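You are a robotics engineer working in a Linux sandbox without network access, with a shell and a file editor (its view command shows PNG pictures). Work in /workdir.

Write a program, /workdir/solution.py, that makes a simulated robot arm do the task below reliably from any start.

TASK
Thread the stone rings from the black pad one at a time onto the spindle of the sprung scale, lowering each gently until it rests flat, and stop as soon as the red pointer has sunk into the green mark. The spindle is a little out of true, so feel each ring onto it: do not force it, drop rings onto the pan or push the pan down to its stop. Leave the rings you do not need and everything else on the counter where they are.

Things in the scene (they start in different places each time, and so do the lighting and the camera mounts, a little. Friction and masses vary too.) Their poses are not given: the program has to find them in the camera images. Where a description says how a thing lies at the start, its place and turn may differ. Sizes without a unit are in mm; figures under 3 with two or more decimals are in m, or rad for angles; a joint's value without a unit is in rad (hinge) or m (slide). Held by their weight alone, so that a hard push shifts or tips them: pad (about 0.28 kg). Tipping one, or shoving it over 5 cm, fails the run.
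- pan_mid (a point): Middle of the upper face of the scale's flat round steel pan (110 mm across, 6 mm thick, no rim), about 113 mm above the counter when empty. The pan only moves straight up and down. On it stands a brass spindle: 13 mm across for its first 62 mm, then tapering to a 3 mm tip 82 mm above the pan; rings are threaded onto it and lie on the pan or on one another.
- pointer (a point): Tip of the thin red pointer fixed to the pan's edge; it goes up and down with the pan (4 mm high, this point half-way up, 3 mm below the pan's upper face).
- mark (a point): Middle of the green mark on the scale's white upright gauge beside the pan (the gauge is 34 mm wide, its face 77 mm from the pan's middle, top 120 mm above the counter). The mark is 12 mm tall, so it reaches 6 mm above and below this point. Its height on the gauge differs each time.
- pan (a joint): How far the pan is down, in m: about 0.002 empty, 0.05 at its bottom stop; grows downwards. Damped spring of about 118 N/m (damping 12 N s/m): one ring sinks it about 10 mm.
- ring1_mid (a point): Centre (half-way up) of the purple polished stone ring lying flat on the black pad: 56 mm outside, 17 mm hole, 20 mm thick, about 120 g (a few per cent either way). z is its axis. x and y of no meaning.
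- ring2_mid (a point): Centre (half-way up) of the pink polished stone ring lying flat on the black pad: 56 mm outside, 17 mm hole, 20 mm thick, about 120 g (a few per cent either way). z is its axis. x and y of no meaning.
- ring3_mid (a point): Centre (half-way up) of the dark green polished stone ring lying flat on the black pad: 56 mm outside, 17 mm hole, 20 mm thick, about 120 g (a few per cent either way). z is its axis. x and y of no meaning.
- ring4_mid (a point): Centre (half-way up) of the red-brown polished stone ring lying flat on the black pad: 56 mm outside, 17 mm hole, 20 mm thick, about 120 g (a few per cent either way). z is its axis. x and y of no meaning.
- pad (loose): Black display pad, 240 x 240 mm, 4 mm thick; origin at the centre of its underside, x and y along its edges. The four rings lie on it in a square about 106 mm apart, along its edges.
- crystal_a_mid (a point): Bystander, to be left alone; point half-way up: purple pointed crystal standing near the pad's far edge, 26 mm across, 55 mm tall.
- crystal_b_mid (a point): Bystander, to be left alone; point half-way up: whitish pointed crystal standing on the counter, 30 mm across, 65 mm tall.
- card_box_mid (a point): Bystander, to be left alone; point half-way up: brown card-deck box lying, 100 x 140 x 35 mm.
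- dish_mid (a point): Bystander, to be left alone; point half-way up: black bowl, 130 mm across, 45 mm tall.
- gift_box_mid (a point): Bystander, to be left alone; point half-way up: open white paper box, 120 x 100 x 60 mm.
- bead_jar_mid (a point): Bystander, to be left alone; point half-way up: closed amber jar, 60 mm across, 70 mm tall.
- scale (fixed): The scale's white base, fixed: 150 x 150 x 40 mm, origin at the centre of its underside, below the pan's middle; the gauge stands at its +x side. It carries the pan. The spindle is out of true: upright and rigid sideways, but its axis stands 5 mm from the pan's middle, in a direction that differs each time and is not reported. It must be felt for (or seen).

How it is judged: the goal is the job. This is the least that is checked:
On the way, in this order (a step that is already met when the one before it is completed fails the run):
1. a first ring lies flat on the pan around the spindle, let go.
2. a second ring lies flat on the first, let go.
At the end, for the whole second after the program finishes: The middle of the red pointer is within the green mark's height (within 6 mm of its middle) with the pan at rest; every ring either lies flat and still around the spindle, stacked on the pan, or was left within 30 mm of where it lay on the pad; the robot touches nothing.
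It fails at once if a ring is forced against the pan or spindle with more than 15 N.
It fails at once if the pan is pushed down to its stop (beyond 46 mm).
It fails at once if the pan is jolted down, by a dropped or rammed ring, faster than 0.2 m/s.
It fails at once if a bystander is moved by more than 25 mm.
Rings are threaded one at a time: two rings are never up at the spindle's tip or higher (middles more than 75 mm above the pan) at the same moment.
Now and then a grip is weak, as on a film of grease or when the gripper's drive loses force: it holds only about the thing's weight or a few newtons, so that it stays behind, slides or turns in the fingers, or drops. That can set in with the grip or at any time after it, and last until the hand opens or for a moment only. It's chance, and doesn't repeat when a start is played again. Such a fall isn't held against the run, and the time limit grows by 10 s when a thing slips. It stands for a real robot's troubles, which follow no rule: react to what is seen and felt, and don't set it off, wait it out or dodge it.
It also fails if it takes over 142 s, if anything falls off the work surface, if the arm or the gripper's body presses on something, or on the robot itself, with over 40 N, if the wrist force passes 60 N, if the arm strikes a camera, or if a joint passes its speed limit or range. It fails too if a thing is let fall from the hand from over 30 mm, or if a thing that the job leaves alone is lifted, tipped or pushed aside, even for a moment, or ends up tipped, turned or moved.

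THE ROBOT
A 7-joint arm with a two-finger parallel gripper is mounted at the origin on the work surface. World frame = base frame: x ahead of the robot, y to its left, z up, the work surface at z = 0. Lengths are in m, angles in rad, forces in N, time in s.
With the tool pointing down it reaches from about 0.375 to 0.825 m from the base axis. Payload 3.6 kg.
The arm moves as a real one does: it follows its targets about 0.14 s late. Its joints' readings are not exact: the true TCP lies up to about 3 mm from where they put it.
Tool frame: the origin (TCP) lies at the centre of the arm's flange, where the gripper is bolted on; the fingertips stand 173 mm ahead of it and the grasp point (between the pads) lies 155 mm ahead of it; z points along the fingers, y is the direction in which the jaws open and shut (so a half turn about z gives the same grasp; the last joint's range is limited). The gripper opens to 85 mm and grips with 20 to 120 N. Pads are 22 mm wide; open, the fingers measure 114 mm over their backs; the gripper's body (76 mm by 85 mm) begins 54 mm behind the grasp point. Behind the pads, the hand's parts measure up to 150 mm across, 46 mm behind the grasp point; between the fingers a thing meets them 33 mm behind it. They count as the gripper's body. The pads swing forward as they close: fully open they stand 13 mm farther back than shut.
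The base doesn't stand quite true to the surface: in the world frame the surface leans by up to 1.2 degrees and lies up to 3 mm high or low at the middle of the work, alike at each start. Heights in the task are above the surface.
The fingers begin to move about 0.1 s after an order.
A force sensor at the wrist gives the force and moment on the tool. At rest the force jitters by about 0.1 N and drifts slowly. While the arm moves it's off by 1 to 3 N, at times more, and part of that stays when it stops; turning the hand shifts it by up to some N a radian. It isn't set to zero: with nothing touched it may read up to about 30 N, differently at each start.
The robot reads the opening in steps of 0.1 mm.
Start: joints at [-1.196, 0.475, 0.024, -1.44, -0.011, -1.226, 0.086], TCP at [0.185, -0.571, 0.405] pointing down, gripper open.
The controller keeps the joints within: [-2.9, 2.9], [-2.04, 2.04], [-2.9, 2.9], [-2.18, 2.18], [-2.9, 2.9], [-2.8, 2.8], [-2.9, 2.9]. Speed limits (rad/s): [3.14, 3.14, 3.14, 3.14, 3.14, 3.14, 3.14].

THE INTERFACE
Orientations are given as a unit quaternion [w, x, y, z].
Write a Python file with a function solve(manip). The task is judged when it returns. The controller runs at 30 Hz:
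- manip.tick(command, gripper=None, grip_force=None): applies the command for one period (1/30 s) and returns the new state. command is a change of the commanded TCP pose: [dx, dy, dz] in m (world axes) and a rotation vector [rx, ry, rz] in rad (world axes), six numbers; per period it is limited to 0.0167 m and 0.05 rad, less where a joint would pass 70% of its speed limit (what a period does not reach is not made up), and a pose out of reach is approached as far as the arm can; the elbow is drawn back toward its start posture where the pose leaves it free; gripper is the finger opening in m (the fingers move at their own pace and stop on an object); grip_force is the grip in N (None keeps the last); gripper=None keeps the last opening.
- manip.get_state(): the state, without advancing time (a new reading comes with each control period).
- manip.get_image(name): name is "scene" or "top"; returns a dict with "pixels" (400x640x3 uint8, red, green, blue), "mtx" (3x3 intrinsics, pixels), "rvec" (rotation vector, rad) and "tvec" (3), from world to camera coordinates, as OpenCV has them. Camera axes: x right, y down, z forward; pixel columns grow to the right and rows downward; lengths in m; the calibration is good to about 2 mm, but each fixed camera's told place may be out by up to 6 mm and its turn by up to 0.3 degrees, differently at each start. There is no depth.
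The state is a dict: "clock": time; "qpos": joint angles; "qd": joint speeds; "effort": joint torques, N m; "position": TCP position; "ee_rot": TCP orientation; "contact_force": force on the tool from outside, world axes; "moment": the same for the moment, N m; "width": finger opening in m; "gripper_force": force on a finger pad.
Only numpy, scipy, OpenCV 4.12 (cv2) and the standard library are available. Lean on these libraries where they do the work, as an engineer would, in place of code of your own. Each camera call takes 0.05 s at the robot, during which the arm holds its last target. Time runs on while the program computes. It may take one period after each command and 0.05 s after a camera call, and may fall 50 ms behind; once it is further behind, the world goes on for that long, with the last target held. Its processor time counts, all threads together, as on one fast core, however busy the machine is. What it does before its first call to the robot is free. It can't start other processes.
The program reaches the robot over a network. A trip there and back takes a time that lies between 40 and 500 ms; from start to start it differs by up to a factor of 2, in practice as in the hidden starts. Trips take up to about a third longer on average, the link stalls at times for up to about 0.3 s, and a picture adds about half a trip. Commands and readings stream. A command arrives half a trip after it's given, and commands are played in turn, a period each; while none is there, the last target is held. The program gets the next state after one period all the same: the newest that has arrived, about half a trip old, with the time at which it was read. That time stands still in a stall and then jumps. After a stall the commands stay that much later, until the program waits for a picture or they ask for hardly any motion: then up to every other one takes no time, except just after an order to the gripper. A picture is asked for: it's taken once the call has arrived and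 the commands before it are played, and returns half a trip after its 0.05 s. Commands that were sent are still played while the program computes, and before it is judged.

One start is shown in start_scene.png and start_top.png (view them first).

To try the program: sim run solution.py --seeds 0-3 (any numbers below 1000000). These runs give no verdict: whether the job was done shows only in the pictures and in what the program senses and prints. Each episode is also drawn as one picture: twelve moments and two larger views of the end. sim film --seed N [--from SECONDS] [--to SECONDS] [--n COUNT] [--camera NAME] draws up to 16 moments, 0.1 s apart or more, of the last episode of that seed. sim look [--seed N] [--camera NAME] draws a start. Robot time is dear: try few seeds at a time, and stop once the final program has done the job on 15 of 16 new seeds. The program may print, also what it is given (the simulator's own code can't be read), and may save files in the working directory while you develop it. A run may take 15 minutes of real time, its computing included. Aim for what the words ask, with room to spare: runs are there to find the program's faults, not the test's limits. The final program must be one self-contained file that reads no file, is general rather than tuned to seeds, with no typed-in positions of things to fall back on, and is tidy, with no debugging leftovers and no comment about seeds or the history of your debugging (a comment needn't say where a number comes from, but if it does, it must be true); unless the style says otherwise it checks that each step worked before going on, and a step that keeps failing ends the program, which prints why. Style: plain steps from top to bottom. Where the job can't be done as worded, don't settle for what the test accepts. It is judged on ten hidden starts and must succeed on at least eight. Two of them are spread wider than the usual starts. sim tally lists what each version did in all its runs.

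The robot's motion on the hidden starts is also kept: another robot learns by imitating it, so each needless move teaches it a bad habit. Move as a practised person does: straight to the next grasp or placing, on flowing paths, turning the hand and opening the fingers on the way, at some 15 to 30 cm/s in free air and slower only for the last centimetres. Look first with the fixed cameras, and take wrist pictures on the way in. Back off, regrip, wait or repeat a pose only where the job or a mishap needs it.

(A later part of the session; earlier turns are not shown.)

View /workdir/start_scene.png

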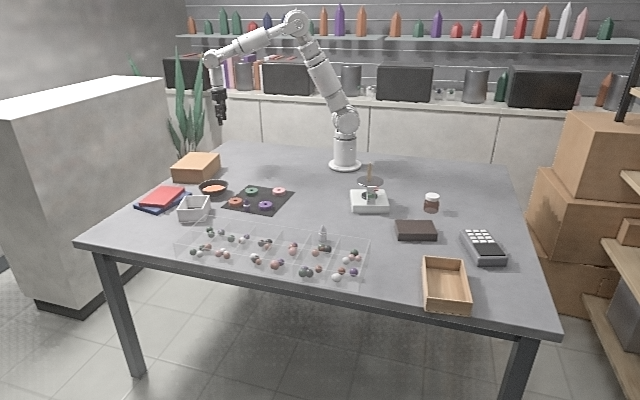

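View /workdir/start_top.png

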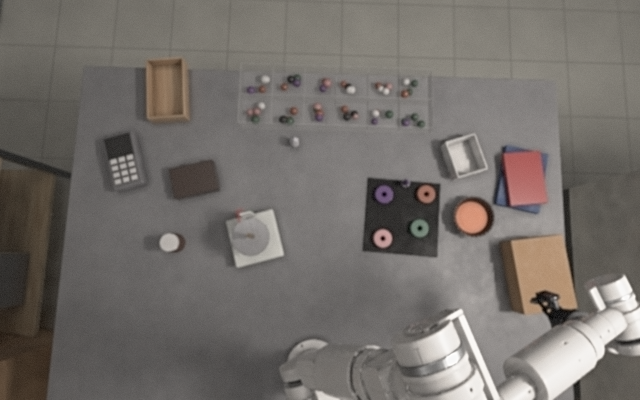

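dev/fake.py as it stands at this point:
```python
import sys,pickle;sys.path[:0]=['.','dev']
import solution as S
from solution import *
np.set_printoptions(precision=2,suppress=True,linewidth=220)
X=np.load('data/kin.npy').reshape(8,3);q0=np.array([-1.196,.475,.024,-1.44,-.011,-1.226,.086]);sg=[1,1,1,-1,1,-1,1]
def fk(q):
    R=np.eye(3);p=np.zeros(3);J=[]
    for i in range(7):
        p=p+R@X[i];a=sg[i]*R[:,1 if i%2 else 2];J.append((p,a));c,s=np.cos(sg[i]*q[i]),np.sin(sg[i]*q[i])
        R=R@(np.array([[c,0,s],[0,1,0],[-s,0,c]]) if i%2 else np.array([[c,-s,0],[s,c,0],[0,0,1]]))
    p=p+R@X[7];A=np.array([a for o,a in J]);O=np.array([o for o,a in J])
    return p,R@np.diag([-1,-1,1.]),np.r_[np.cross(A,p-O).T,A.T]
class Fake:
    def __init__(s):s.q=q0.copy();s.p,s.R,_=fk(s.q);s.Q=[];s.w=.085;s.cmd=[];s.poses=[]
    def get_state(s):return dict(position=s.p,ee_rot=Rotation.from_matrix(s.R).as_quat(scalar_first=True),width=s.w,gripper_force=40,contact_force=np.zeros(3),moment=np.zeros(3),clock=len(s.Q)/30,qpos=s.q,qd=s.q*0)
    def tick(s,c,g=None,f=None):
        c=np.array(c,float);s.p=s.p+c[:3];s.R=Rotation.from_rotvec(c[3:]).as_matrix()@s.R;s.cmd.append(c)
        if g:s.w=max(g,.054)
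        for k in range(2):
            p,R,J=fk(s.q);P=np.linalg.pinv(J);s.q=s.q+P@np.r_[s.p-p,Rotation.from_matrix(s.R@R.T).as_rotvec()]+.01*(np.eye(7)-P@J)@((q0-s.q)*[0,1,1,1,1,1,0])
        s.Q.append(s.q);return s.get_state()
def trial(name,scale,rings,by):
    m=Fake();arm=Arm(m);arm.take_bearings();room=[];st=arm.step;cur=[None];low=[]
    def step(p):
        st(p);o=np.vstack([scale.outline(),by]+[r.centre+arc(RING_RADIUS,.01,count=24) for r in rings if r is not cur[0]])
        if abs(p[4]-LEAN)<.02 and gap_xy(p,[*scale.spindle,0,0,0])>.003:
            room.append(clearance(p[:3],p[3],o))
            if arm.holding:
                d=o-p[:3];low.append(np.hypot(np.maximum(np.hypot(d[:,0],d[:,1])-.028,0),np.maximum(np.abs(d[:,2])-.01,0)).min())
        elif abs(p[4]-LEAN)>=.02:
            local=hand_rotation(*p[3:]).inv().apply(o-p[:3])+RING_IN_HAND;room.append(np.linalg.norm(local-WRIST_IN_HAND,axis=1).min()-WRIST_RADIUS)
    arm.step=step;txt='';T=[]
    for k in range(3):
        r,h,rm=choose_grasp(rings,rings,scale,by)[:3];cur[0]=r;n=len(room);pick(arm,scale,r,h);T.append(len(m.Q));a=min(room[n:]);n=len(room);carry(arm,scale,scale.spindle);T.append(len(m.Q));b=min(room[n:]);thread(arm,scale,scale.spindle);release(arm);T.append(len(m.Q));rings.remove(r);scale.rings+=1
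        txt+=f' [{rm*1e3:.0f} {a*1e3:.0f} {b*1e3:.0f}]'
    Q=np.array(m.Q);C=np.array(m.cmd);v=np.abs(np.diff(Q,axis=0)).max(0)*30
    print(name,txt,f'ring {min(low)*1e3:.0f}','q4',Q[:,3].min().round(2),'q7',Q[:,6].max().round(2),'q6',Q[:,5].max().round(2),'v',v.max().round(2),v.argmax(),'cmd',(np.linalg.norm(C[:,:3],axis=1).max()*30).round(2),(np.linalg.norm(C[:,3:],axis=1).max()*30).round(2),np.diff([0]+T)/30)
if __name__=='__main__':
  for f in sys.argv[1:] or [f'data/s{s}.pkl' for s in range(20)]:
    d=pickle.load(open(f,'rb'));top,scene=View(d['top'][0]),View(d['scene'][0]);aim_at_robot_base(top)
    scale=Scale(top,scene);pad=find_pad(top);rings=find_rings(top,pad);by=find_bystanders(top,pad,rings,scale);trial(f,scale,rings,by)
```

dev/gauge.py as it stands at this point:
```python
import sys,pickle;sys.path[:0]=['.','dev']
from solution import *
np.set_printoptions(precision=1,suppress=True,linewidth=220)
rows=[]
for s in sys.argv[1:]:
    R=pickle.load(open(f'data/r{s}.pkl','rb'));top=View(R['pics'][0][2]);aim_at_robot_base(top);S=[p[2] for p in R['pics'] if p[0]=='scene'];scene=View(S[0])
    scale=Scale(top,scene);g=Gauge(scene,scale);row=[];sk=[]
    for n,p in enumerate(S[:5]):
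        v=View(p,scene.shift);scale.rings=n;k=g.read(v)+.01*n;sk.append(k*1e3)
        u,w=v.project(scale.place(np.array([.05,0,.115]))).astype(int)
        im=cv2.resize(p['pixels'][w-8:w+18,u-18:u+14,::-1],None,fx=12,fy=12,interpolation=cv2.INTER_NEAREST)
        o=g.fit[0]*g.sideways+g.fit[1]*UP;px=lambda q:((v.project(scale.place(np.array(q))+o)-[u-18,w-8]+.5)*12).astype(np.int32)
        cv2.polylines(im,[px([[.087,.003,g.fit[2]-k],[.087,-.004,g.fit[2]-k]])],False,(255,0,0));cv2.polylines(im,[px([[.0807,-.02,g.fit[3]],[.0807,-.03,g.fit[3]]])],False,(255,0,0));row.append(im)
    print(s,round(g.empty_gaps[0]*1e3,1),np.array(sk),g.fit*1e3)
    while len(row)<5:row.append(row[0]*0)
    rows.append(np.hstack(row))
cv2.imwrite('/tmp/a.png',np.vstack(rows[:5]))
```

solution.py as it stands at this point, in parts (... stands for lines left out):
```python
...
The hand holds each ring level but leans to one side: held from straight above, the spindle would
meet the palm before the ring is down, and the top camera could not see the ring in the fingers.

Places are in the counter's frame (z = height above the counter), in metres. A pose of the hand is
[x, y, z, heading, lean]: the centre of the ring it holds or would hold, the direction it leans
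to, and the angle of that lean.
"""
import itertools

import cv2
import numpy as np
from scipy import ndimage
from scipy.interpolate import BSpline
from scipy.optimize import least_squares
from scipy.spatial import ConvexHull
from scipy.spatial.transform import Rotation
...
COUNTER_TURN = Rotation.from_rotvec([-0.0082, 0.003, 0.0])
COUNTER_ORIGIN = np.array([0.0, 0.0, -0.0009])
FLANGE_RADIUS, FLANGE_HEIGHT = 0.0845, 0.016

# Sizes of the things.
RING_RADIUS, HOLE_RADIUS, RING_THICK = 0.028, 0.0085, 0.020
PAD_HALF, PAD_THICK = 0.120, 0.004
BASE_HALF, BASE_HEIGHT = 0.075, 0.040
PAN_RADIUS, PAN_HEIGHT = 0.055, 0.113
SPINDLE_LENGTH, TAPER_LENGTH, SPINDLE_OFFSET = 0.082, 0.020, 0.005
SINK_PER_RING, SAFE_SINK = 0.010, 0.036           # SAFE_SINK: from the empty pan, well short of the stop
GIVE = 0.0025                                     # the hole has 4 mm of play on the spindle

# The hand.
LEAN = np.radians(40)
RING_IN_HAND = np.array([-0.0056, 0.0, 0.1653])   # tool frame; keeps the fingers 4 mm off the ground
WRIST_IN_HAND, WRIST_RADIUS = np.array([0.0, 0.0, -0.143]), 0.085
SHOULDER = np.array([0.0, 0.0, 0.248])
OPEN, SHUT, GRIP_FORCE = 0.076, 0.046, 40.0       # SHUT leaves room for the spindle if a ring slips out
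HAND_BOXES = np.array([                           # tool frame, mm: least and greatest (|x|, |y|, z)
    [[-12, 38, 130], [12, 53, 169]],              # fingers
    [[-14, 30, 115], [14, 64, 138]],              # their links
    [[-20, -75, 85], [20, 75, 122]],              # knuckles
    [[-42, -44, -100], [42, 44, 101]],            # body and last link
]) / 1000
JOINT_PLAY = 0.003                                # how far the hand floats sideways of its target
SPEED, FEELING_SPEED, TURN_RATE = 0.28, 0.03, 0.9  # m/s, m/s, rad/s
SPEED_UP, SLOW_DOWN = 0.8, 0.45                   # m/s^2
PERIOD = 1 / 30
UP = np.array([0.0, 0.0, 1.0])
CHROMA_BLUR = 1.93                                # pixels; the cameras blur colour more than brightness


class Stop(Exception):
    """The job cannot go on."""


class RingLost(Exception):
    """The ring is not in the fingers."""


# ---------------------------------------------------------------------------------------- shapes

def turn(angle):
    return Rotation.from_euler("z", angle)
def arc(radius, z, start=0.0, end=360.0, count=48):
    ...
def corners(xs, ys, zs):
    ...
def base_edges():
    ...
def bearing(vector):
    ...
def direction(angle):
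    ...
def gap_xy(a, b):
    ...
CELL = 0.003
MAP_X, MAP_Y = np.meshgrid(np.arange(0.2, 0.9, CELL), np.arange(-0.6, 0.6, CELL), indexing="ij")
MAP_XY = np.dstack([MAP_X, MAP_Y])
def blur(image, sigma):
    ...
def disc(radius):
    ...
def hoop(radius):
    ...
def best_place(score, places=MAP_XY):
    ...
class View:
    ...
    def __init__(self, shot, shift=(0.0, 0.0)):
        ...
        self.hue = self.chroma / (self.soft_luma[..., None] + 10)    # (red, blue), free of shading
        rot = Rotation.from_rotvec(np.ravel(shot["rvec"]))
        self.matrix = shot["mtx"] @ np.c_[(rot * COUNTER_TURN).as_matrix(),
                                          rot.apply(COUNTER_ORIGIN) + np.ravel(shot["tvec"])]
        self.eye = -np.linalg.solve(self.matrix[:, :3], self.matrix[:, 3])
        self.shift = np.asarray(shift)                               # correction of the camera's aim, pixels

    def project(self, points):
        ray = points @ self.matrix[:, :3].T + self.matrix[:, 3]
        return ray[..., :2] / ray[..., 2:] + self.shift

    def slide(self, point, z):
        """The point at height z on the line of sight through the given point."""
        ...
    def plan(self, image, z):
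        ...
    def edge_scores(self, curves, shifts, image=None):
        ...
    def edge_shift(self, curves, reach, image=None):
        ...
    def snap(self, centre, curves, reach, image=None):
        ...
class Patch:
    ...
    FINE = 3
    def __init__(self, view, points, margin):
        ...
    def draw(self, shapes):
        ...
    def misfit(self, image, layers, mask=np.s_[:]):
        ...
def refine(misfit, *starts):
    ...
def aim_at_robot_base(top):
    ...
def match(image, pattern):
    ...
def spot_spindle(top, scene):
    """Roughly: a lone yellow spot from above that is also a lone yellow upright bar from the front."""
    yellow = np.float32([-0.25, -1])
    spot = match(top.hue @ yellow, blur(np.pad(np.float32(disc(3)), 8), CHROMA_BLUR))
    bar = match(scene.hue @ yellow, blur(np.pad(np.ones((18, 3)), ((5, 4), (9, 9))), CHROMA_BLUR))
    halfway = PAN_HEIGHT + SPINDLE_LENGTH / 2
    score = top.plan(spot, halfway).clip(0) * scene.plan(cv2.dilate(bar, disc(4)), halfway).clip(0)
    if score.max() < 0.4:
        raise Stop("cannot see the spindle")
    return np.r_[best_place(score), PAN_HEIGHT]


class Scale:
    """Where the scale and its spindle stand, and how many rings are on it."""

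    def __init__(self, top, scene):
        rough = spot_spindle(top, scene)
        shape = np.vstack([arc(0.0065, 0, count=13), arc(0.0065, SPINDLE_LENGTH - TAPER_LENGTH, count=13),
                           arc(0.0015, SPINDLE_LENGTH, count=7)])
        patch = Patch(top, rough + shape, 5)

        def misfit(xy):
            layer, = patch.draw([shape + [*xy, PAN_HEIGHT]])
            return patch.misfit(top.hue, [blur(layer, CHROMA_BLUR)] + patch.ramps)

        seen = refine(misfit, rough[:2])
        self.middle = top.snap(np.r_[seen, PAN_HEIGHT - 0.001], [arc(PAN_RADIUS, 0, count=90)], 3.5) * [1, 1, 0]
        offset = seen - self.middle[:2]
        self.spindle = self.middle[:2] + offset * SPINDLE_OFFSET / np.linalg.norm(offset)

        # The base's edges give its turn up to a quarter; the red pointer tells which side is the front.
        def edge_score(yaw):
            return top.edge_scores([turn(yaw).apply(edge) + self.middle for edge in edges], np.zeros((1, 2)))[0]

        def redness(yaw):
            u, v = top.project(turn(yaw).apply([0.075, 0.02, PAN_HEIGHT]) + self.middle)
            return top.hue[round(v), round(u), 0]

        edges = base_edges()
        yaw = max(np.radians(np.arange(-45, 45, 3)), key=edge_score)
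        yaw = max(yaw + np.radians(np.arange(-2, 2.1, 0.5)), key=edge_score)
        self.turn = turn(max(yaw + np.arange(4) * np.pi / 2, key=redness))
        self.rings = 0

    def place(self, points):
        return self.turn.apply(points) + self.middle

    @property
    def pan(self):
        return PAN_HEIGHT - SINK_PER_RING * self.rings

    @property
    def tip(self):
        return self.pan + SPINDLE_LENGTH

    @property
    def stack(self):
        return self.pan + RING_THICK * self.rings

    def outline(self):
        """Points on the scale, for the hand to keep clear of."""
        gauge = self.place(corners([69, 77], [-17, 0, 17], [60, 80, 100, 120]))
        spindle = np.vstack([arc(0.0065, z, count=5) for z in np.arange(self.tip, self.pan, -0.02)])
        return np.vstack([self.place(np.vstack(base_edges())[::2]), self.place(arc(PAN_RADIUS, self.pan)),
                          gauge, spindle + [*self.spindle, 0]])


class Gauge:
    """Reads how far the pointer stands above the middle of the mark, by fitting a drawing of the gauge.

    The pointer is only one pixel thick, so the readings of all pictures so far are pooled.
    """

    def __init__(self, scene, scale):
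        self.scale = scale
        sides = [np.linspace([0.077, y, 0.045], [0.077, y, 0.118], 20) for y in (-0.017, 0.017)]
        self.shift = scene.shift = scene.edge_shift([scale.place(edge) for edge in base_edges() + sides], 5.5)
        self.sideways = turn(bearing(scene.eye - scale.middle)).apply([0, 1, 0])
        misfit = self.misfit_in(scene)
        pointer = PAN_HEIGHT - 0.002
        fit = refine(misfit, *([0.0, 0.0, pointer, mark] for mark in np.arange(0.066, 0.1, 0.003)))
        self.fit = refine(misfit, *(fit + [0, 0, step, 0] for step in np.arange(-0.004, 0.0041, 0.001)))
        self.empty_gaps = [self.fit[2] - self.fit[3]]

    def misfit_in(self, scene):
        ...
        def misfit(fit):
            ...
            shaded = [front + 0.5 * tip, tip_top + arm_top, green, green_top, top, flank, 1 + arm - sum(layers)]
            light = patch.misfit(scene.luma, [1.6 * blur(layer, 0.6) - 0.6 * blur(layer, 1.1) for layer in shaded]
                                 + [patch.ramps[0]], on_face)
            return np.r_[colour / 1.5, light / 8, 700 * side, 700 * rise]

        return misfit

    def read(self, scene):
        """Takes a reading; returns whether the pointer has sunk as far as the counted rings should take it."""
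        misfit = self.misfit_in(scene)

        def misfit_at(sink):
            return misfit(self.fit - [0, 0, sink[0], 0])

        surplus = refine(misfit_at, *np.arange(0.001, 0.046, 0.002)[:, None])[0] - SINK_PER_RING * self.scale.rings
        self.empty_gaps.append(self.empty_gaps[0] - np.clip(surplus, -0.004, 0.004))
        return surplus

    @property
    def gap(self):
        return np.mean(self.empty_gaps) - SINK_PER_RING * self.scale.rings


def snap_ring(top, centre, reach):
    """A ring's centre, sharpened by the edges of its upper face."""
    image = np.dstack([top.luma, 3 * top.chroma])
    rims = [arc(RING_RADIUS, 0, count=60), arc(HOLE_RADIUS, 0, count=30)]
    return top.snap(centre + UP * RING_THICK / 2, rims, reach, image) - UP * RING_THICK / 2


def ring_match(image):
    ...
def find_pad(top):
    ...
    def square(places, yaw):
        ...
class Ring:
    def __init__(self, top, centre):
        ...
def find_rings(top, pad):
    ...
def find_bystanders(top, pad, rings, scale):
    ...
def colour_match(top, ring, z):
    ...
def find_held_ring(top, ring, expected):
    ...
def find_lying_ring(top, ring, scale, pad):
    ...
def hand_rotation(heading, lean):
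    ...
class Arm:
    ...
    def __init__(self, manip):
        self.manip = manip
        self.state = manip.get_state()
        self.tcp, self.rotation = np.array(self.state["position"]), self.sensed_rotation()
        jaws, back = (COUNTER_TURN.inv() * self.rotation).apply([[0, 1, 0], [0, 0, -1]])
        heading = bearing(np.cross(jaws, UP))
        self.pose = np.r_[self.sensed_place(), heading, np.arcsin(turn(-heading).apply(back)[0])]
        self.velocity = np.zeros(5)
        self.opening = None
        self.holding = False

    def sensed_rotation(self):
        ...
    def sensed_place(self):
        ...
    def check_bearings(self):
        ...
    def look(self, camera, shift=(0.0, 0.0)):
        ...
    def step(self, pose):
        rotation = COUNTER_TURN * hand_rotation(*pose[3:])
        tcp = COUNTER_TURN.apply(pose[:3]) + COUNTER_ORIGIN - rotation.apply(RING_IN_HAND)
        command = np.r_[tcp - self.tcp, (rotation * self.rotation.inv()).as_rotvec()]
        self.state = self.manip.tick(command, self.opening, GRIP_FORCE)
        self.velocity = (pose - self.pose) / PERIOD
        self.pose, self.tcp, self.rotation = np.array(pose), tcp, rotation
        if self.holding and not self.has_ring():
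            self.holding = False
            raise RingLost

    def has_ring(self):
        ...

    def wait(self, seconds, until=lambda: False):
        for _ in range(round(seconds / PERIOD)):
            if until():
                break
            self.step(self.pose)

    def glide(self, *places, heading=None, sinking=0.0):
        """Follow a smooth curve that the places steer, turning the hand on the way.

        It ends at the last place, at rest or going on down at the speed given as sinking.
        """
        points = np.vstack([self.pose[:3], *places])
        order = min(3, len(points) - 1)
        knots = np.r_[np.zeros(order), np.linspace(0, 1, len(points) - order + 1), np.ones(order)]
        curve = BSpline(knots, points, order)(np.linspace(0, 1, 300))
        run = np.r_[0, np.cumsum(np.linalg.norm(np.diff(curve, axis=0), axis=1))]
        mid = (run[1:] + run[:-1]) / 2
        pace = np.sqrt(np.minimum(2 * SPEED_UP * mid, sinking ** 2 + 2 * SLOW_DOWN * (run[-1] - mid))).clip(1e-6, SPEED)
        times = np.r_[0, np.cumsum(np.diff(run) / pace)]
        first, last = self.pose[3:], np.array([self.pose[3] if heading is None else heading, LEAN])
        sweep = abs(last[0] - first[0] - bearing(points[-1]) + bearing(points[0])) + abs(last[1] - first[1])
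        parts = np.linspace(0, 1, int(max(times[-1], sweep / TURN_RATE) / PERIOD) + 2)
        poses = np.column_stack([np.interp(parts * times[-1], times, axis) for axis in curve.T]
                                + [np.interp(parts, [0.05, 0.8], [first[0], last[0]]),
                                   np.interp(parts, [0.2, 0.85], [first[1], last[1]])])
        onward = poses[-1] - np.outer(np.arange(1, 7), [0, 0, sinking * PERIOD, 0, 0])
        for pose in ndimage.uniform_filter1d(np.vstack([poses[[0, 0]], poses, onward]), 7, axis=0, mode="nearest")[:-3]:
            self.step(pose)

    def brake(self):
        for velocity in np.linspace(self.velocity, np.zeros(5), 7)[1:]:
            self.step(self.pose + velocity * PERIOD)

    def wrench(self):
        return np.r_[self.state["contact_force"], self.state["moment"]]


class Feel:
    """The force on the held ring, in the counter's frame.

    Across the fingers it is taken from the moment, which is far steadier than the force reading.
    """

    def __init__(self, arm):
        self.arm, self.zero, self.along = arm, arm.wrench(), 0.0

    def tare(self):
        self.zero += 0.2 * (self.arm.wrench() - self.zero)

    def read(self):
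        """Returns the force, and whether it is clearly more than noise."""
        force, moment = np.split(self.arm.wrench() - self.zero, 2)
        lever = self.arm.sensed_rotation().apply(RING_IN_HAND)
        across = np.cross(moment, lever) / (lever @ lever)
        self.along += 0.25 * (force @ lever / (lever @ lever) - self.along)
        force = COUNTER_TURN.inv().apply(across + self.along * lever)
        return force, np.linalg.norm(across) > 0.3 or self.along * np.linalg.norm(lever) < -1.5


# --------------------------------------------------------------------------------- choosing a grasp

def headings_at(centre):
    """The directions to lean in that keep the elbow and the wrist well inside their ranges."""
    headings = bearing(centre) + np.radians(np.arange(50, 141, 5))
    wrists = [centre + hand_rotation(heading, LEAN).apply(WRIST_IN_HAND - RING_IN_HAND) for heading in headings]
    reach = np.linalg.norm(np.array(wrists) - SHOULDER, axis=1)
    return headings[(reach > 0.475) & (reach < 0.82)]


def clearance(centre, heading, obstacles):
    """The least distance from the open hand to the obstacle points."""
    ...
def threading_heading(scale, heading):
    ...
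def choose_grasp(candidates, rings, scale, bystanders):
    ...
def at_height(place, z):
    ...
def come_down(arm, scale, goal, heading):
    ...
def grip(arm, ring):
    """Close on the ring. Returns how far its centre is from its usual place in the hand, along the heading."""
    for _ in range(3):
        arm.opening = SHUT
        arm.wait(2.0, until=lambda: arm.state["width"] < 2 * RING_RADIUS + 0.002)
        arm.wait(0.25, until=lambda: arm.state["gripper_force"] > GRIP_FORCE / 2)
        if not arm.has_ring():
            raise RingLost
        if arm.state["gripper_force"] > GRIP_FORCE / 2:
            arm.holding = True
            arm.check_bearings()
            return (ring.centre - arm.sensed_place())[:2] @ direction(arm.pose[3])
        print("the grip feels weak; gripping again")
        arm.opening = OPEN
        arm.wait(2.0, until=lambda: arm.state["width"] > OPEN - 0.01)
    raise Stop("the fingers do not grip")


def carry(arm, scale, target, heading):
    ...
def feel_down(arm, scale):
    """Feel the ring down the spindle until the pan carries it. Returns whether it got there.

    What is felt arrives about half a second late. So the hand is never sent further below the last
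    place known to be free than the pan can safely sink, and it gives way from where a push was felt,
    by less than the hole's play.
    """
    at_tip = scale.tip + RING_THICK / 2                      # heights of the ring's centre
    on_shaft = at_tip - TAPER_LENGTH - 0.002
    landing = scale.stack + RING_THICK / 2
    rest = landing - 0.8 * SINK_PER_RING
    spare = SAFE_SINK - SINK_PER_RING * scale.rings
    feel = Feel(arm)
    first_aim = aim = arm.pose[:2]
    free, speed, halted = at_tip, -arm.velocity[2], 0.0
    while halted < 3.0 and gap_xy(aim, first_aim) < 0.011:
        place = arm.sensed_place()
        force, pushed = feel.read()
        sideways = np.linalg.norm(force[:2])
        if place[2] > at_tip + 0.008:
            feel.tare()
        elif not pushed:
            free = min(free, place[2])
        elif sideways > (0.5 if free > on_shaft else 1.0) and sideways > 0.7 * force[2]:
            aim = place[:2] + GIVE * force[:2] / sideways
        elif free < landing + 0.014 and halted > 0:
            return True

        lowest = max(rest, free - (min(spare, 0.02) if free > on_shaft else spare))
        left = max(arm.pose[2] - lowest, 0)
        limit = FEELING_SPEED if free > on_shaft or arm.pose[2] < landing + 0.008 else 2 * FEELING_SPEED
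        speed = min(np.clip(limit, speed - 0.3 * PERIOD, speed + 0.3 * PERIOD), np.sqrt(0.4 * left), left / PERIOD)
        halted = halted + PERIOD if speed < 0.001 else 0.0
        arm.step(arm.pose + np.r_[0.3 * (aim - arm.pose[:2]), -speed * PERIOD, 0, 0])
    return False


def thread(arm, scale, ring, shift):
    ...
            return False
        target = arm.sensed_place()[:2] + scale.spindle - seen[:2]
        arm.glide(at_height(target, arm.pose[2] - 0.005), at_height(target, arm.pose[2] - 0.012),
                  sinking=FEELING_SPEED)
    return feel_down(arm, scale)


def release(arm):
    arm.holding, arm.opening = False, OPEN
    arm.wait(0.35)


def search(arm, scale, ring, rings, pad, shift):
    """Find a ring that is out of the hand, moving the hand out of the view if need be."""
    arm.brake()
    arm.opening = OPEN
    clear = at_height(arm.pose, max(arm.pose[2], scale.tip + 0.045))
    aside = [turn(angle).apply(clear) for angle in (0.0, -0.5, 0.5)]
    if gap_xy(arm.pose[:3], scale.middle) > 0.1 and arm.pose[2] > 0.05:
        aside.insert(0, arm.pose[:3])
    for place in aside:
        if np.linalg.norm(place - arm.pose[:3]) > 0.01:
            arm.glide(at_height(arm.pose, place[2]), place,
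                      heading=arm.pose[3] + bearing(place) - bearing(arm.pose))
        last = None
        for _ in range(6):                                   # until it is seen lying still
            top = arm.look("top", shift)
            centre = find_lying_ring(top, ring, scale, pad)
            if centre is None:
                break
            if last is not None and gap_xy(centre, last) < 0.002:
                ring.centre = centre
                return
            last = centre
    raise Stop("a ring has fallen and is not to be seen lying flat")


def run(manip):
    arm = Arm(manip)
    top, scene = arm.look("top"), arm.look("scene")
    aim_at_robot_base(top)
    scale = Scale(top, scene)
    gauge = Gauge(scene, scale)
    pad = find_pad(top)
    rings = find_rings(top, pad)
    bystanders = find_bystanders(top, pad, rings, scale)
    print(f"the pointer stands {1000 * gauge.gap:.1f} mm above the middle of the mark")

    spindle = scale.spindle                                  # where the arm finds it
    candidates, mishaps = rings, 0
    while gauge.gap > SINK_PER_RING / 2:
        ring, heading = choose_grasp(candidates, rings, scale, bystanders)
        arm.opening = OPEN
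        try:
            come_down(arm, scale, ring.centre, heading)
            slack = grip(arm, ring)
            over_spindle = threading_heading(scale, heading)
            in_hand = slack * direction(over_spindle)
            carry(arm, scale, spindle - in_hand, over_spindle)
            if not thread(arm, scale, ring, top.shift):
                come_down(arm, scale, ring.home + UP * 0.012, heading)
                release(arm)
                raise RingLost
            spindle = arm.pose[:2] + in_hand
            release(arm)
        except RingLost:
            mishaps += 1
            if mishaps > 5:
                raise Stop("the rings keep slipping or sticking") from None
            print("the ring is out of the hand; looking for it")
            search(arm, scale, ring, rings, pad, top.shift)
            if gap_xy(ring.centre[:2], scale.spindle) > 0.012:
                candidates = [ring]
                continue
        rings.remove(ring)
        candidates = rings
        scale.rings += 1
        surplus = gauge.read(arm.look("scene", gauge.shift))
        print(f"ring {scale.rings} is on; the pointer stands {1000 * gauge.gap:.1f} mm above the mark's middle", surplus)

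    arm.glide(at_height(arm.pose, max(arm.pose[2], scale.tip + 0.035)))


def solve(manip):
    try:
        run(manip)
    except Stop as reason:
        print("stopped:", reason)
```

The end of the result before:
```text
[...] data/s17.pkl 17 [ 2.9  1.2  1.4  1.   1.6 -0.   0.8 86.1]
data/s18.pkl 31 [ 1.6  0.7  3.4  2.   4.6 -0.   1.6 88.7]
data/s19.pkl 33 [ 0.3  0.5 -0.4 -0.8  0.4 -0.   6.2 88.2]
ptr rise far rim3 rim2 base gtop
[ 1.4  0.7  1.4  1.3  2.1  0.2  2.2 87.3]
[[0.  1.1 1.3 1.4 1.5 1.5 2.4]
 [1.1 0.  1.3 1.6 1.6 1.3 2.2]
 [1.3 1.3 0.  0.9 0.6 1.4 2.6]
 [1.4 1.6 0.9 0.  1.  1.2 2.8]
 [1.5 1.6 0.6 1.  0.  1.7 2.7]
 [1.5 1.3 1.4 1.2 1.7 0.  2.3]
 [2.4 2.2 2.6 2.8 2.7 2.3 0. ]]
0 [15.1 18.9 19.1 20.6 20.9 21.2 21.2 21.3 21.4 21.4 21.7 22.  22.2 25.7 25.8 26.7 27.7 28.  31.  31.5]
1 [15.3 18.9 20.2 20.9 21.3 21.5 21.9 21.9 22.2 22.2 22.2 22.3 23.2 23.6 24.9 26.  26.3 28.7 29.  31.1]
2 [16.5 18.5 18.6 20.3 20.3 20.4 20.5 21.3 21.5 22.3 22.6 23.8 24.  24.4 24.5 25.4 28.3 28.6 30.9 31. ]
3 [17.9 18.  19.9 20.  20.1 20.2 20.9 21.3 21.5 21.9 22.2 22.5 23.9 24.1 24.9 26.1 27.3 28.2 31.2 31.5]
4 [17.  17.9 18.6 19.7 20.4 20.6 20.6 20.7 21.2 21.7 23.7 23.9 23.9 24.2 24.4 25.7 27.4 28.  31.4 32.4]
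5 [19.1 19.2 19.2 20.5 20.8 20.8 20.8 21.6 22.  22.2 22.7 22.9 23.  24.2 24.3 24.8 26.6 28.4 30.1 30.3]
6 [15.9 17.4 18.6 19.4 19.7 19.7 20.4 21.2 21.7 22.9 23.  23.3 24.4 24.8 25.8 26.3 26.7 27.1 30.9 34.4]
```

```bash
cd /workdir; python3 - <<'E'
s=open('solution.py').read()
def rep(a,b):
    global s
    assert s.count(a)==1,a
    s=s.replace(a,b)
rep("    The pointer is only one pixel thick, so the readings of all pictures so far are pooled.\n","    The pointer is only one pixel thick. So its height is also taken from the rim of the pan that carries\n    it, and the readings of all pictures so far are pooled.\n")
rep("        self.empty_gaps = [self.fit[2] - self.fit[3]]\n","        self.mark = self.fit[3] + self.fit[1]\n        self.empty_heights = [self.fit[2] + self.fit[1], self.pointer_by_rim(scene, PAN_HEIGHT)]\n")
rep("pointer = PAN_HEIGHT - 0.002\n        fit = refine(misfit, *([0.0, 0.0, pointer, mark]","fit = refine(misfit, *([0.0, 0.0, PAN_HEIGHT - POINTER_DROP, mark]")
rep("PAN_RADIUS, PAN_HEIGHT = 0.055, 0.113\n","PAN_RADIUS, PAN_HEIGHT, PAN_THICK, POINTER_DROP = 0.055, 0.113, 0.006, 0.003\n")
a=s.index("    def read(self, scene):");b=s.index("def snap_ring")
s=s[:a]+'''    def pointer_by_rim(self, scene, pan):
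        """The pointer's height as the rim shows it, given the pan's height roughly."""
        middle = self.scale.middle
        facing, gauge = np.degrees([bearing(scene.eye - middle), self.scale.turn.as_rotvec()[2]])
        near = [(facing - 85, min(gauge - 25, facing - 35)), (max(gauge + 35, facing + 30), facing + 85)]
        rims = [arc(PAN_RADIUS, z, *span, 16) for span in near for z in (pan, pan - PAN_THICK)]
        rims.append(arc(PAN_RADIUS, pan, facing + 95, facing + 265))
        rows = scene.edge_shift([middle + rim for rim in rims], 0.5, scene.all_channels())[1]
        (_, upper), (_, lower) = scene.project(middle + np.outer([pan + 0.005, pan - 0.005], UP))
        return pan - POINTER_DROP - 0.01 * rows / (lower - upper)

    def confirms(self, scene, rings):
        """Whether the pointer stands where this many rings should take it. If so the reading is pooled."""
        misfit, sink = self.misfit_in(scene), SINK_PER_RING * rings
        height, = refine(lambda z: misfit([*self.fit[:2], z[0], self.fit[3]]), *np.arange(0.066, 0.116, 0.002)[:, None])
        empty, so_far = height + self.fit[1] + sink, np.mean(self.empty_heights)
        if abs(empty - so_far) > 0.006:
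            return False
        self.empty_heights += [empty, self.pointer_by_rim(scene, so_far + POINTER_DROP - sink) + sink]
        return True

    @property
    def gap(self):
        return np.mean(self.empty_heights) - SINK_PER_RING * self.scale.rings - self.mark


'''+s[b:]
rep("    image = np.dstack([top.luma, 3 * top.chroma])\n","")
rep("rims, reach, image) - UP","rims, reach, top.all_channels()) - UP")
rep("    def project(self, points):","    def all_channels(self):\n        return np.dstack([self.luma, 3 * self.chroma])\n\n    def project(self, points):")
a=s.index("class Feel:");b=s.index("# --------------------------------------------------------------------------------- choosing")
s=s[:a]+'''class Feel:
    """The force on the held ring, in the counter's frame.

    Across the fingers it is taken from the moment, which is far steadier than the force reading.
    """

    def __init__(self, arm):
        self.arm, self.clock = arm, None
        self.recent = collections.deque(maxlen=5)            # their median ignores the jolts of the joints' play
        self.zero, self.along = arm.wrench(), 0.0

    def read(self, tare):
        """Returns the force, and whether it is clearly more than noise."""
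        if self.arm.state["clock"] != self.clock:
            self.clock = self.arm.state["clock"]
            self.recent.append(self.arm.wrench())
        wrench = np.median(self.recent, axis=0)
        if tare:
            self.zero += 0.25 * (wrench - self.zero)
        force, moment = np.split(wrench - self.zero, 2)
        lever = self.arm.sensed_rotation().apply(RING_IN_HAND)
        across = np.cross(moment, lever) / (lever @ lever)
        self.along += 0.4 * (force @ lever / (lever @ lever) - self.along)
        force = COUNTER_TURN.inv().apply(across + self.along * lever)
        return force, np.linalg.norm(across) > 0.35 or self.along * np.linalg.norm(lever) < -1.5


'''+s[b:]
rep("import itertools\n","import collections\nimport itertools\n")
rep("heading=None, sinking=0.0):","heading=None, lean=None, sinking=0.0):")
rep("first, last = self.pose[3:], np.array([self.pose[3] if heading is None else heading, LEAN])","first = self.pose[3:]\n        last = [first[0] if heading is None else heading, first[1] if lean is None else lean]")
a=s.index("def headings_at");b=s.index("def grip(")
s=s[:a]+'''def headings_at(centre, lean=LEAN):
    """The headings that keep the elbow and the wrist well inside their ranges."""
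    headings = bearing(centre) + np.radians(np.arange(50, 141 if lean == LEAN else 231, 5))
    wrists = [centre + hand_rotation(heading, lean).apply(WRIST_IN_HAND - RING_IN_HAND) for heading in headings]
    reach = np.linalg.norm(np.array(wrists) - SHOULDER, axis=1)
    return headings[(reach > (0.475 if lean == LEAN else 0.43)) & (reach < 0.82)]


def clearance(centre, heading, lean, obstacles):
    """The least distance from the open hand to the obstacle points."""
    local = hand_rotation(heading, lean).inv().apply(obstacles - centre) + RING_IN_HAND
    local[:, :2] = np.abs(local[:, :2])
    outside = np.maximum(HAND_BOXES[:, :1] - local, local - HAND_BOXES[:, 1:])
    to_boxes = np.linalg.norm(np.maximum(outside, 0), axis=2) + np.minimum(outside.max(2), 0)
    return min(to_boxes.min(), np.linalg.norm(local - WRIST_IN_HAND, axis=1).min() - WRIST_RADIUS)


def threading_headings(scale):
    """The least and greatest heading at the spindle that suit the arm and leave the ring in the camera's view."""
    options = headings_at(np.r_[scale.spindle, PAN_HEIGHT])
    if not len(options):
        raise Stop("the spindle is out of reach")
    return np.clip(bearing(scale.spindle) + np.radians([65, 105]), options[0], options[-1])


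def choose_grasp(candidates, rings, scale, bystanders):
    """The ring, heading and lean with room for the hand, the shortest way to go and the least turning.

    The hand stays upright only if it cannot get at any of the candidates leaning.
    """
    at_spindle = threading_headings(scale)
    for lean, least_room in ((LEAN, -0.003), (UPRIGHT, -0.008)):     # HAND_BOXES are on the generous side
        options = []
        for ring in candidates:
            others = [other.centre + arc(RING_RADIUS, z, count=24) for other in rings if other is not ring
                      for z in (0, RING_THICK / 2)]
            obstacles = np.vstack([scale.outline(), bystanders[gap_xy(bystanders, ring.centre) < 0.15], *others])
            for heading in headings_at(ring.centre, lean):
                room = clearance(ring.centre, heading, lean, obstacles)
                cost = (100 * max(0.012 - room, 0) + gap_xy(ring.centre, scale.middle)
                        + 0.2 * abs(np.clip(heading, *at_spindle) - heading))
                if room > least_room:
                    options.append((cost, ring, heading, lean))
        if options:
            return min(options, key=lambda option: option[0])[1:]
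    raise Stop("the hand cannot get at the next ring")


# --------------------------------------------------------------------------------------- the steps

def at_height(place, z):
    return np.r_[place[:2], z]


def come_down(arm, scale, goal, heading, lean):
    """Go to a place, arriving from straight above."""
    here, high = arm.pose[:3], scale.tip + 0.05
    if gap_xy(np.linspace(here, goal, 30), scale.middle).min() < 0.13:     # up over the spindle first
        via = [at_height(here, high), at_height(0.8 * here + 0.2 * goal, high)]
    else:                                                    # round the robot's base, which spares the elbow
        halfway = (here + goal) / 2
        radius = (gap_xy(here, 0) + gap_xy(goal, 0)) / 2 + 0.12 * gap_xy(here, goal)
        via = [at_height(halfway * radius / gap_xy(halfway, 0), max(here[2], 0.1))]
    if gap_xy(goal, scale.middle) > 0.15:
        high = min(via[-1][2], goal[2] + 0.14)
    arm.glide(*via, at_height(goal, high), at_height(goal, (goal[2] + high) / 2), goal, heading=heading, lean=lean)


'''+s[b:]
rep("LEAN = np.radians(40)\n","LEAN, UPRIGHT = np.radians([40, -8])\n")
rep('''        force, pushed = feel.read()
        sideways = np.linalg.norm(force[:2])
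        if place[2] > at_tip + 0.008:
            feel.tare()
        elif not pushed:
            free = min(free, place[2])
        elif sideways > (0.5 if free > on_shaft else 1.0) and sideways > 0.7 * force[2]:
            aim = place[:2] + GIVE * force[:2] / sideways
        elif free < landing + 0.014 and halted > 0:
            return True
''','''        in_the_air = place[2] > at_tip + 0.008
        force, pushed = feel.read(tare=in_the_air)
        sideways = np.linalg.norm(force[:2])
        landed = free < landing + 0.014
        if in_the_air or not pushed:
            free = min(free, place[2])
        elif sideways > max(1.0 if landed else 0.3, 0.7 * force[2]):
            away = force[:2] / sideways
            aim = aim + away * np.clip(GIVE - (aim - place[:2]) @ away, 0, GIVING_SPEED * PERIOD)
        elif landed and halted > 0:
            return True
''')
rep("np.r_[0.3 * (aim - arm.pose[:2]), -speed","np.r_[0.5 * (aim - arm.pose[:2]), -speed")
rep("GIVE = 0.0025                                     # the hole has 4 mm of play on the spindle","GIVE, GIVING_SPEED = 0.0025, 0.01                 # the hole has 4 mm of play on the spindle")
a=s.index("def release(")
s=s[:a]+'''def release(arm):
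    arm.holding, arm.opening = False, OPEN
    arm.wait(0.35)


def put_back(arm, scale, ring):
    """Let the ring go just above its own place on the pad, where it can be gripped afresh."""
    here = arm.pose[:3]
    if here[2] < scale.pan - PAN_THICK and gap_xy(here, scale.middle) < 0.1:     # out from under the pan
        arm.glide(here + UP * 0.005, at_height(scale.middle[:2] + 0.1 * direction(bearing(here - scale.middle)),
                                               here[2] + 0.005))
    come_down(arm, scale, ring.home + UP * 0.012, bearing(ring.home) + np.radians(90), arm.pose[4])
    release(arm)


def search(arm, scale, ring, pad, shift):
    """Find a ring that is out of the hand, moving the hand out of the view if need be."""
    arm.brake()
    arm.opening = OPEN
    clear = at_height(arm.pose, max(arm.pose[2], scale.tip + 0.045))
    places = [turn(angle).apply(clear) for angle in (0.0, -0.5, 0.5)]
    if gap_xy(clear, scale.middle) > 0.1 and arm.pose[2] > 0.05:
        places.insert(0, arm.pose[:3])
    for place in places:
        if np.linalg.norm(place - arm.pose[:3]) > 0.005:
            arm.glide(at_height(arm.pose, place[2]), place, heading=arm.pose[3] + bearing(place) - bearing(arm.pose))
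        last = None
        for _ in range(6):                                   # until it is seen lying still
            centre = find_lying_ring(arm.look("top", shift), ring, scale, pad)
            if centre is None:
                break
            if last is not None and gap_xy(centre, last) < 0.002:
                return centre
            last = centre
    raise Stop("a ring has fallen and is not to be seen lying flat")


def run(manip):
    # Look at everything before the arm moves into the picture.
    arm = Arm(manip)
    top, scene = arm.look("top"), arm.look("scene")
    aim_at_robot_base(top)
    scale = Scale(top, scene)
    gauge = Gauge(scene, scale)
    pad = find_pad(top)
    rings = find_rings(top, pad)
    bystanders = find_bystanders(top, pad, rings, scale)
    print(f"the pointer stands {1000 * gauge.gap:.1f} mm above the middle of the mark")

    # Add rings for as long as another one brings the pointer nearer to the middle of the mark.
    spindle = scale.spindle                                  # as seen at first, then as felt
    candidates, mishaps = rings, 0
    while gauge.gap > SINK_PER_RING / 2:
        if not rings:
            raise Stop("no ring is left")
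        ring, heading, lean = choose_grasp(candidates, rings, scale, bystanders)
        try:
            arm.opening = OPEN
            come_down(arm, scale, ring.centre, heading, lean)
            offset = grip(arm, ring)
            if lean != LEAN:
                put_back(arm, scale, ring)
                raise Mishap("the ring had to be moved into the open")
            heading = np.clip(heading, *threading_headings(scale))
            carry(arm, scale, spindle - offset * direction(heading), heading)
            if not thread(arm, scale, ring, top.shift):
                put_back(arm, scale, ring)
                raise Mishap("the ring would not go on")
            spindle = arm.pose[:2] + offset * direction(heading)
            release(arm)
            if not gauge.confirms(arm.look("scene", gauge.shift), scale.rings + 1):
                raise Mishap("the gauge does not show the ring")
        except Mishap as mishap:
            mishaps += 1
            if mishaps > 5:
                raise Stop(f"too many mishaps; the last: {mishap}") from None
            print(f"{mishap}; looking where it lies")
            ring.centre = search(arm, scale, ring, pad, top.shift)
            if gap_xy(ring.centre[:2], scale.spindle) > 0.012:
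                candidates = [ring]
                continue
        rings.remove(ring)
        candidates = rings
        scale.rings += 1
        print(f"ring {scale.rings} is on; the pointer stands {1000 * gauge.gap:.1f} mm above the middle of the mark")

    # Draw the hand up off the spindle.
    arm.glide(at_height(arm.pose, max(arm.pose[2], scale.tip + 0.035)))


def solve(manip):
    try:
        run(manip)
    except Stop as reason:
        print("stopped:", reason)
'''
rep('''class RingLost(Exception):
    """The ring is not in the fingers."""''','''class Mishap(Exception):
    """The ring is out of the hand and not known to be on the spindle."""''')
rep("            self.holding = False\n            raise RingLost",'            self.holding = False\n            raise Mishap("the ring slipped out of the fingers")')
rep("            raise RingLost",'            raise Mishap("the fingers missed the ring")')
open('solution.py','w').write(s)

t=open('dev/fake.py').read()
t=t.replace("arm=Arm(m);arm.take_bearings();","arm=Arm(m);").replace("clearance(p[:3],p[3],o)","clearance(p[:3],p[3],p[4],o)").replace("r,h,rm=choose_grasp(rings,rings,scale,by)[:3];cur[0]=r;n=len(room);pick(arm,scale,r,h);","r,h,le=choose_grasp(rings,rings,scale,by);rm=le/1e3*57.3;cur[0]=r;n=len(room);arm.opening=OPEN;come_down(arm,scale,r.centre,h,le);grip(arm,r);").replace("carry(arm,scale,scale.spindle)","carry(arm,scale,scale.spindle,np.clip(h,*threading_headings(scale)))").replace("thread(arm,scale,scale.spindle);","arm.glide(at_height(arm.pose,scale.stack+.002));")
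open('dev/fake.py','w').write(t)
E
cat > dev/t13.py <<'E'
import sys,pickle;sys.path[:0]=['.','dev']
from solution import *
np.set_printoptions(precision=1,suppress=True,linewidth=220)
D=[]
for s in sys.argv[1:]:
    R=pickle.load(open(f'data/r{s}.pkl','rb'));top=View(R['pics'][0][2]);aim_at_robot_base(top);S=[p[2] for p in R['pics'] if p[0]=='scene'];scene=View(S[0])
    scale=Scale(top,scene);g=Gauge(scene,scale);ok=[g.confirms(View(p,g.shift),n+1) for n,p in enumerate(S[1:])];h=(np.array(g.empty_heights)-g.mark)*1e3
    print(s,ok,'ptr',h[::2],'rim',h[1::2],'->',h[:6].mean().round(1));D.append((h[:6]-h[:6].mean()) if len(h)>=6 else np.zeros(6))
print(np.mean(D,0),np.std(D,0))
E
python3 dev/t13.py 1 2 3 4 5; OMP_NUM_THREADS=1 python3 dev/fake.py | cut -c1-130
```

```text
1 [True, True, True] ptr [28.6 26.2 28.7 28.1] rim [29.  29.6 28.2 29.2] -> 28.4
2 [True, True, True] ptr [28.9 28.  27.8 27.4] rim [29.4 29.5 29.4 28.6] -> 28.8
3 [True, True, True] ptr [23.1 26.6 25.6 27. ] rim [24.8 25.7 24.9 24.9] -> 25.1
4 [True, True] ptr [20.  20.6 23.6] rim [22.3 22.7 22.7] -> 22.0
5 [True, True, True] ptr [27.7 25.2 26.9 27.4] rim [25.4 27.4 26.4 26.9] -> 26.5
[-0.5  0.  -0.8  0.8  0.3  0.1] [1.3 0.6 1.2 0.2 0.8 0.4]
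data/s0.pkl  [40 15 15] [40 16 17] [40 24 24] ring 27 q4 -1.81 q7 2.5 q6 -0.67 v 1.32 6 cmd 0.34 0.48 [3.   2.17 1.37 2.47 2.2  1.
data/s1.pkl  [40 31 31] [40 23 43] [40 26 32] ring 26 q4 -2.05 q7 2.46 q6 -0.55 v 1.4 6 cmd 0.34 0.46 [3.03 2.23 1.37 2.7  2.4  1.
data/s2.pkl  [40 16 15] [40 19 19] [40 -1 -1] ring 27 q4 -1.9 q7 2.62 q6 -0.64 v 1.35 6 cmd 0.31 0.58 [3.37 2.   1.37 2.63 2.33 1.
data/s3.pkl  [40 27 27] [40 16 43] [40 12 12] ring 10 q4 -2.04 q7 2.46 q6 -0.21 v 1.49 6 cmd 0.35 0.45 [2.8  2.87 1.37 3.3  3.03 1
data/s4.pkl  [40 20 21] [40 23 31] [40 26 30] ring 26 q4 -2.02 q7 2.52 q6 -0.43 v 1.15 6 cmd 0.34 0.4 [3.2  2.33 1.37 2.63 2.33 1.
data/s5.pkl  [40 31 31] [40 14 14] [40 14 14] ring 26 q4 -1.94 q7 2.5 q6 -0.78 v 1.27 6 cmd 0.34 0.38 [3.33 2.23 1.37 2.5  2.2  1.
data/s6.pkl  [40 22 22] [40 15 15] [40 26 42] ring 26 q4 -2.04 q7 2.47 q6 -0.33 v 1.49 6 cmd 0.35 0.44 [2.93 2.53 1.37 3.27 3.   1
data/s7.pkl  [40 16 17] [40 17 42] [40 15 15] ring 26 q4 -2.04 q7 2.44 q6 -0.39 v 1.14 6 cmd 0.34 0.38 [3.1  3.   1.37 3.13 2.87 1
data/s8.pkl  [40 13 13] [40 23 43] [40 13 13] ring 26 q4 -2.03 q7 2.52 q6 -0.68 v 1.35 6 cmd 0.35 0.46 [2.97 2.33 1.37 2.67 2.4  1
data/s9.pkl  [40 13 13] [40 23 27] [40 14 14] ring 26 q4 -2.08 q7 2.55 q6 -0.41 v 1.41 6 cmd 0.34 0.38 [3.17 2.3  1.37 2.7  2.43 1
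data/s10.pkl  [40 37 37] [40 23 43] [40 11 11] ring 27 q4 -1.98 q7 2.49 q6 -0.61 v 1.44 6 cmd 0.34 0.44 [3.   2.27 1.37 2.63 2.37 
data/s11.pkl  [40 13 13] [40 23 43] [40 19 19] ring 12 q4 -2.05 q7 2.55 q6 -0.31 v 1.31 6 cmd 0.35 0.59 [2.97 2.4  1.37 2.63 2.37 
data/s12.pkl  [40 16 16] [40 17 37] [40 12 12] ring 26 q4 -2.02 q7 2.48 q6 -0.5 v 1.16 6 cmd 0.34 0.4 [3.27 2.6  1.37 2.97 2.7  1.
data/s13.pkl  [40 12 12] [40 23 24] [40 14 14] ring 26 q4 -2.04 q7 2.5 q6 -0.48 v 1.33 6 cmd 0.34 0.45 [3.13 2.4  1.37 2.8  2.53 1
data/s14.pkl  [40 16 16] [40 17 41] [40 12 12] ring 26 q4 -2.05 q7 2.54 q6 -0.34 v 1.74 6 cmd 0.35 0.57 [2.7  2.8  1.37 3.13 2.87 
data/s15.pkl  [40 15 16] [40 23 43] [40 15 15] ring 26 q4 -2.06 q7 2.47 q6 -0.32 v 1.24 6 cmd 0.34 0.44 [3.07 2.33 1.37 2.7  2.43 
data/s16.pkl  [40 13 13] [40 23 42] [40 12 12] ring 26 q4 -2.04 q7 2.6 q6 -0.78 v 1.27 6 cmd 0.34 0.5 [3.27 2.4  1.37 2.63 2.37 1.
data/s17.pkl  [40 12 12] [40 23 43] [40 13 13] ring 26 q4 -2.01 q7 2.49 q6 -0.63 v 1.27 6 cmd 0.34 0.39 [3.17 2.33 1.37 2.7  2.43 
data/s18.pkl  [40 19 19] [40 10 10] [40 12 12] ring 18 q4 -2.07 q7 2.62 q6 -0.35 v 1.63 6 cmd 0.35 0.5 [2.93 2.7  1.37 2.77 2.5  1
data/s19.pkl  [40 45 43] [40 23 40] [40 26 31] ring 27 q4 -2.01 q7 2.5 q6 -0.5 v 1.29 6 cmd 0.34 0.37 [3.3  2.27 1.37 2.6  2.33 1.
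```

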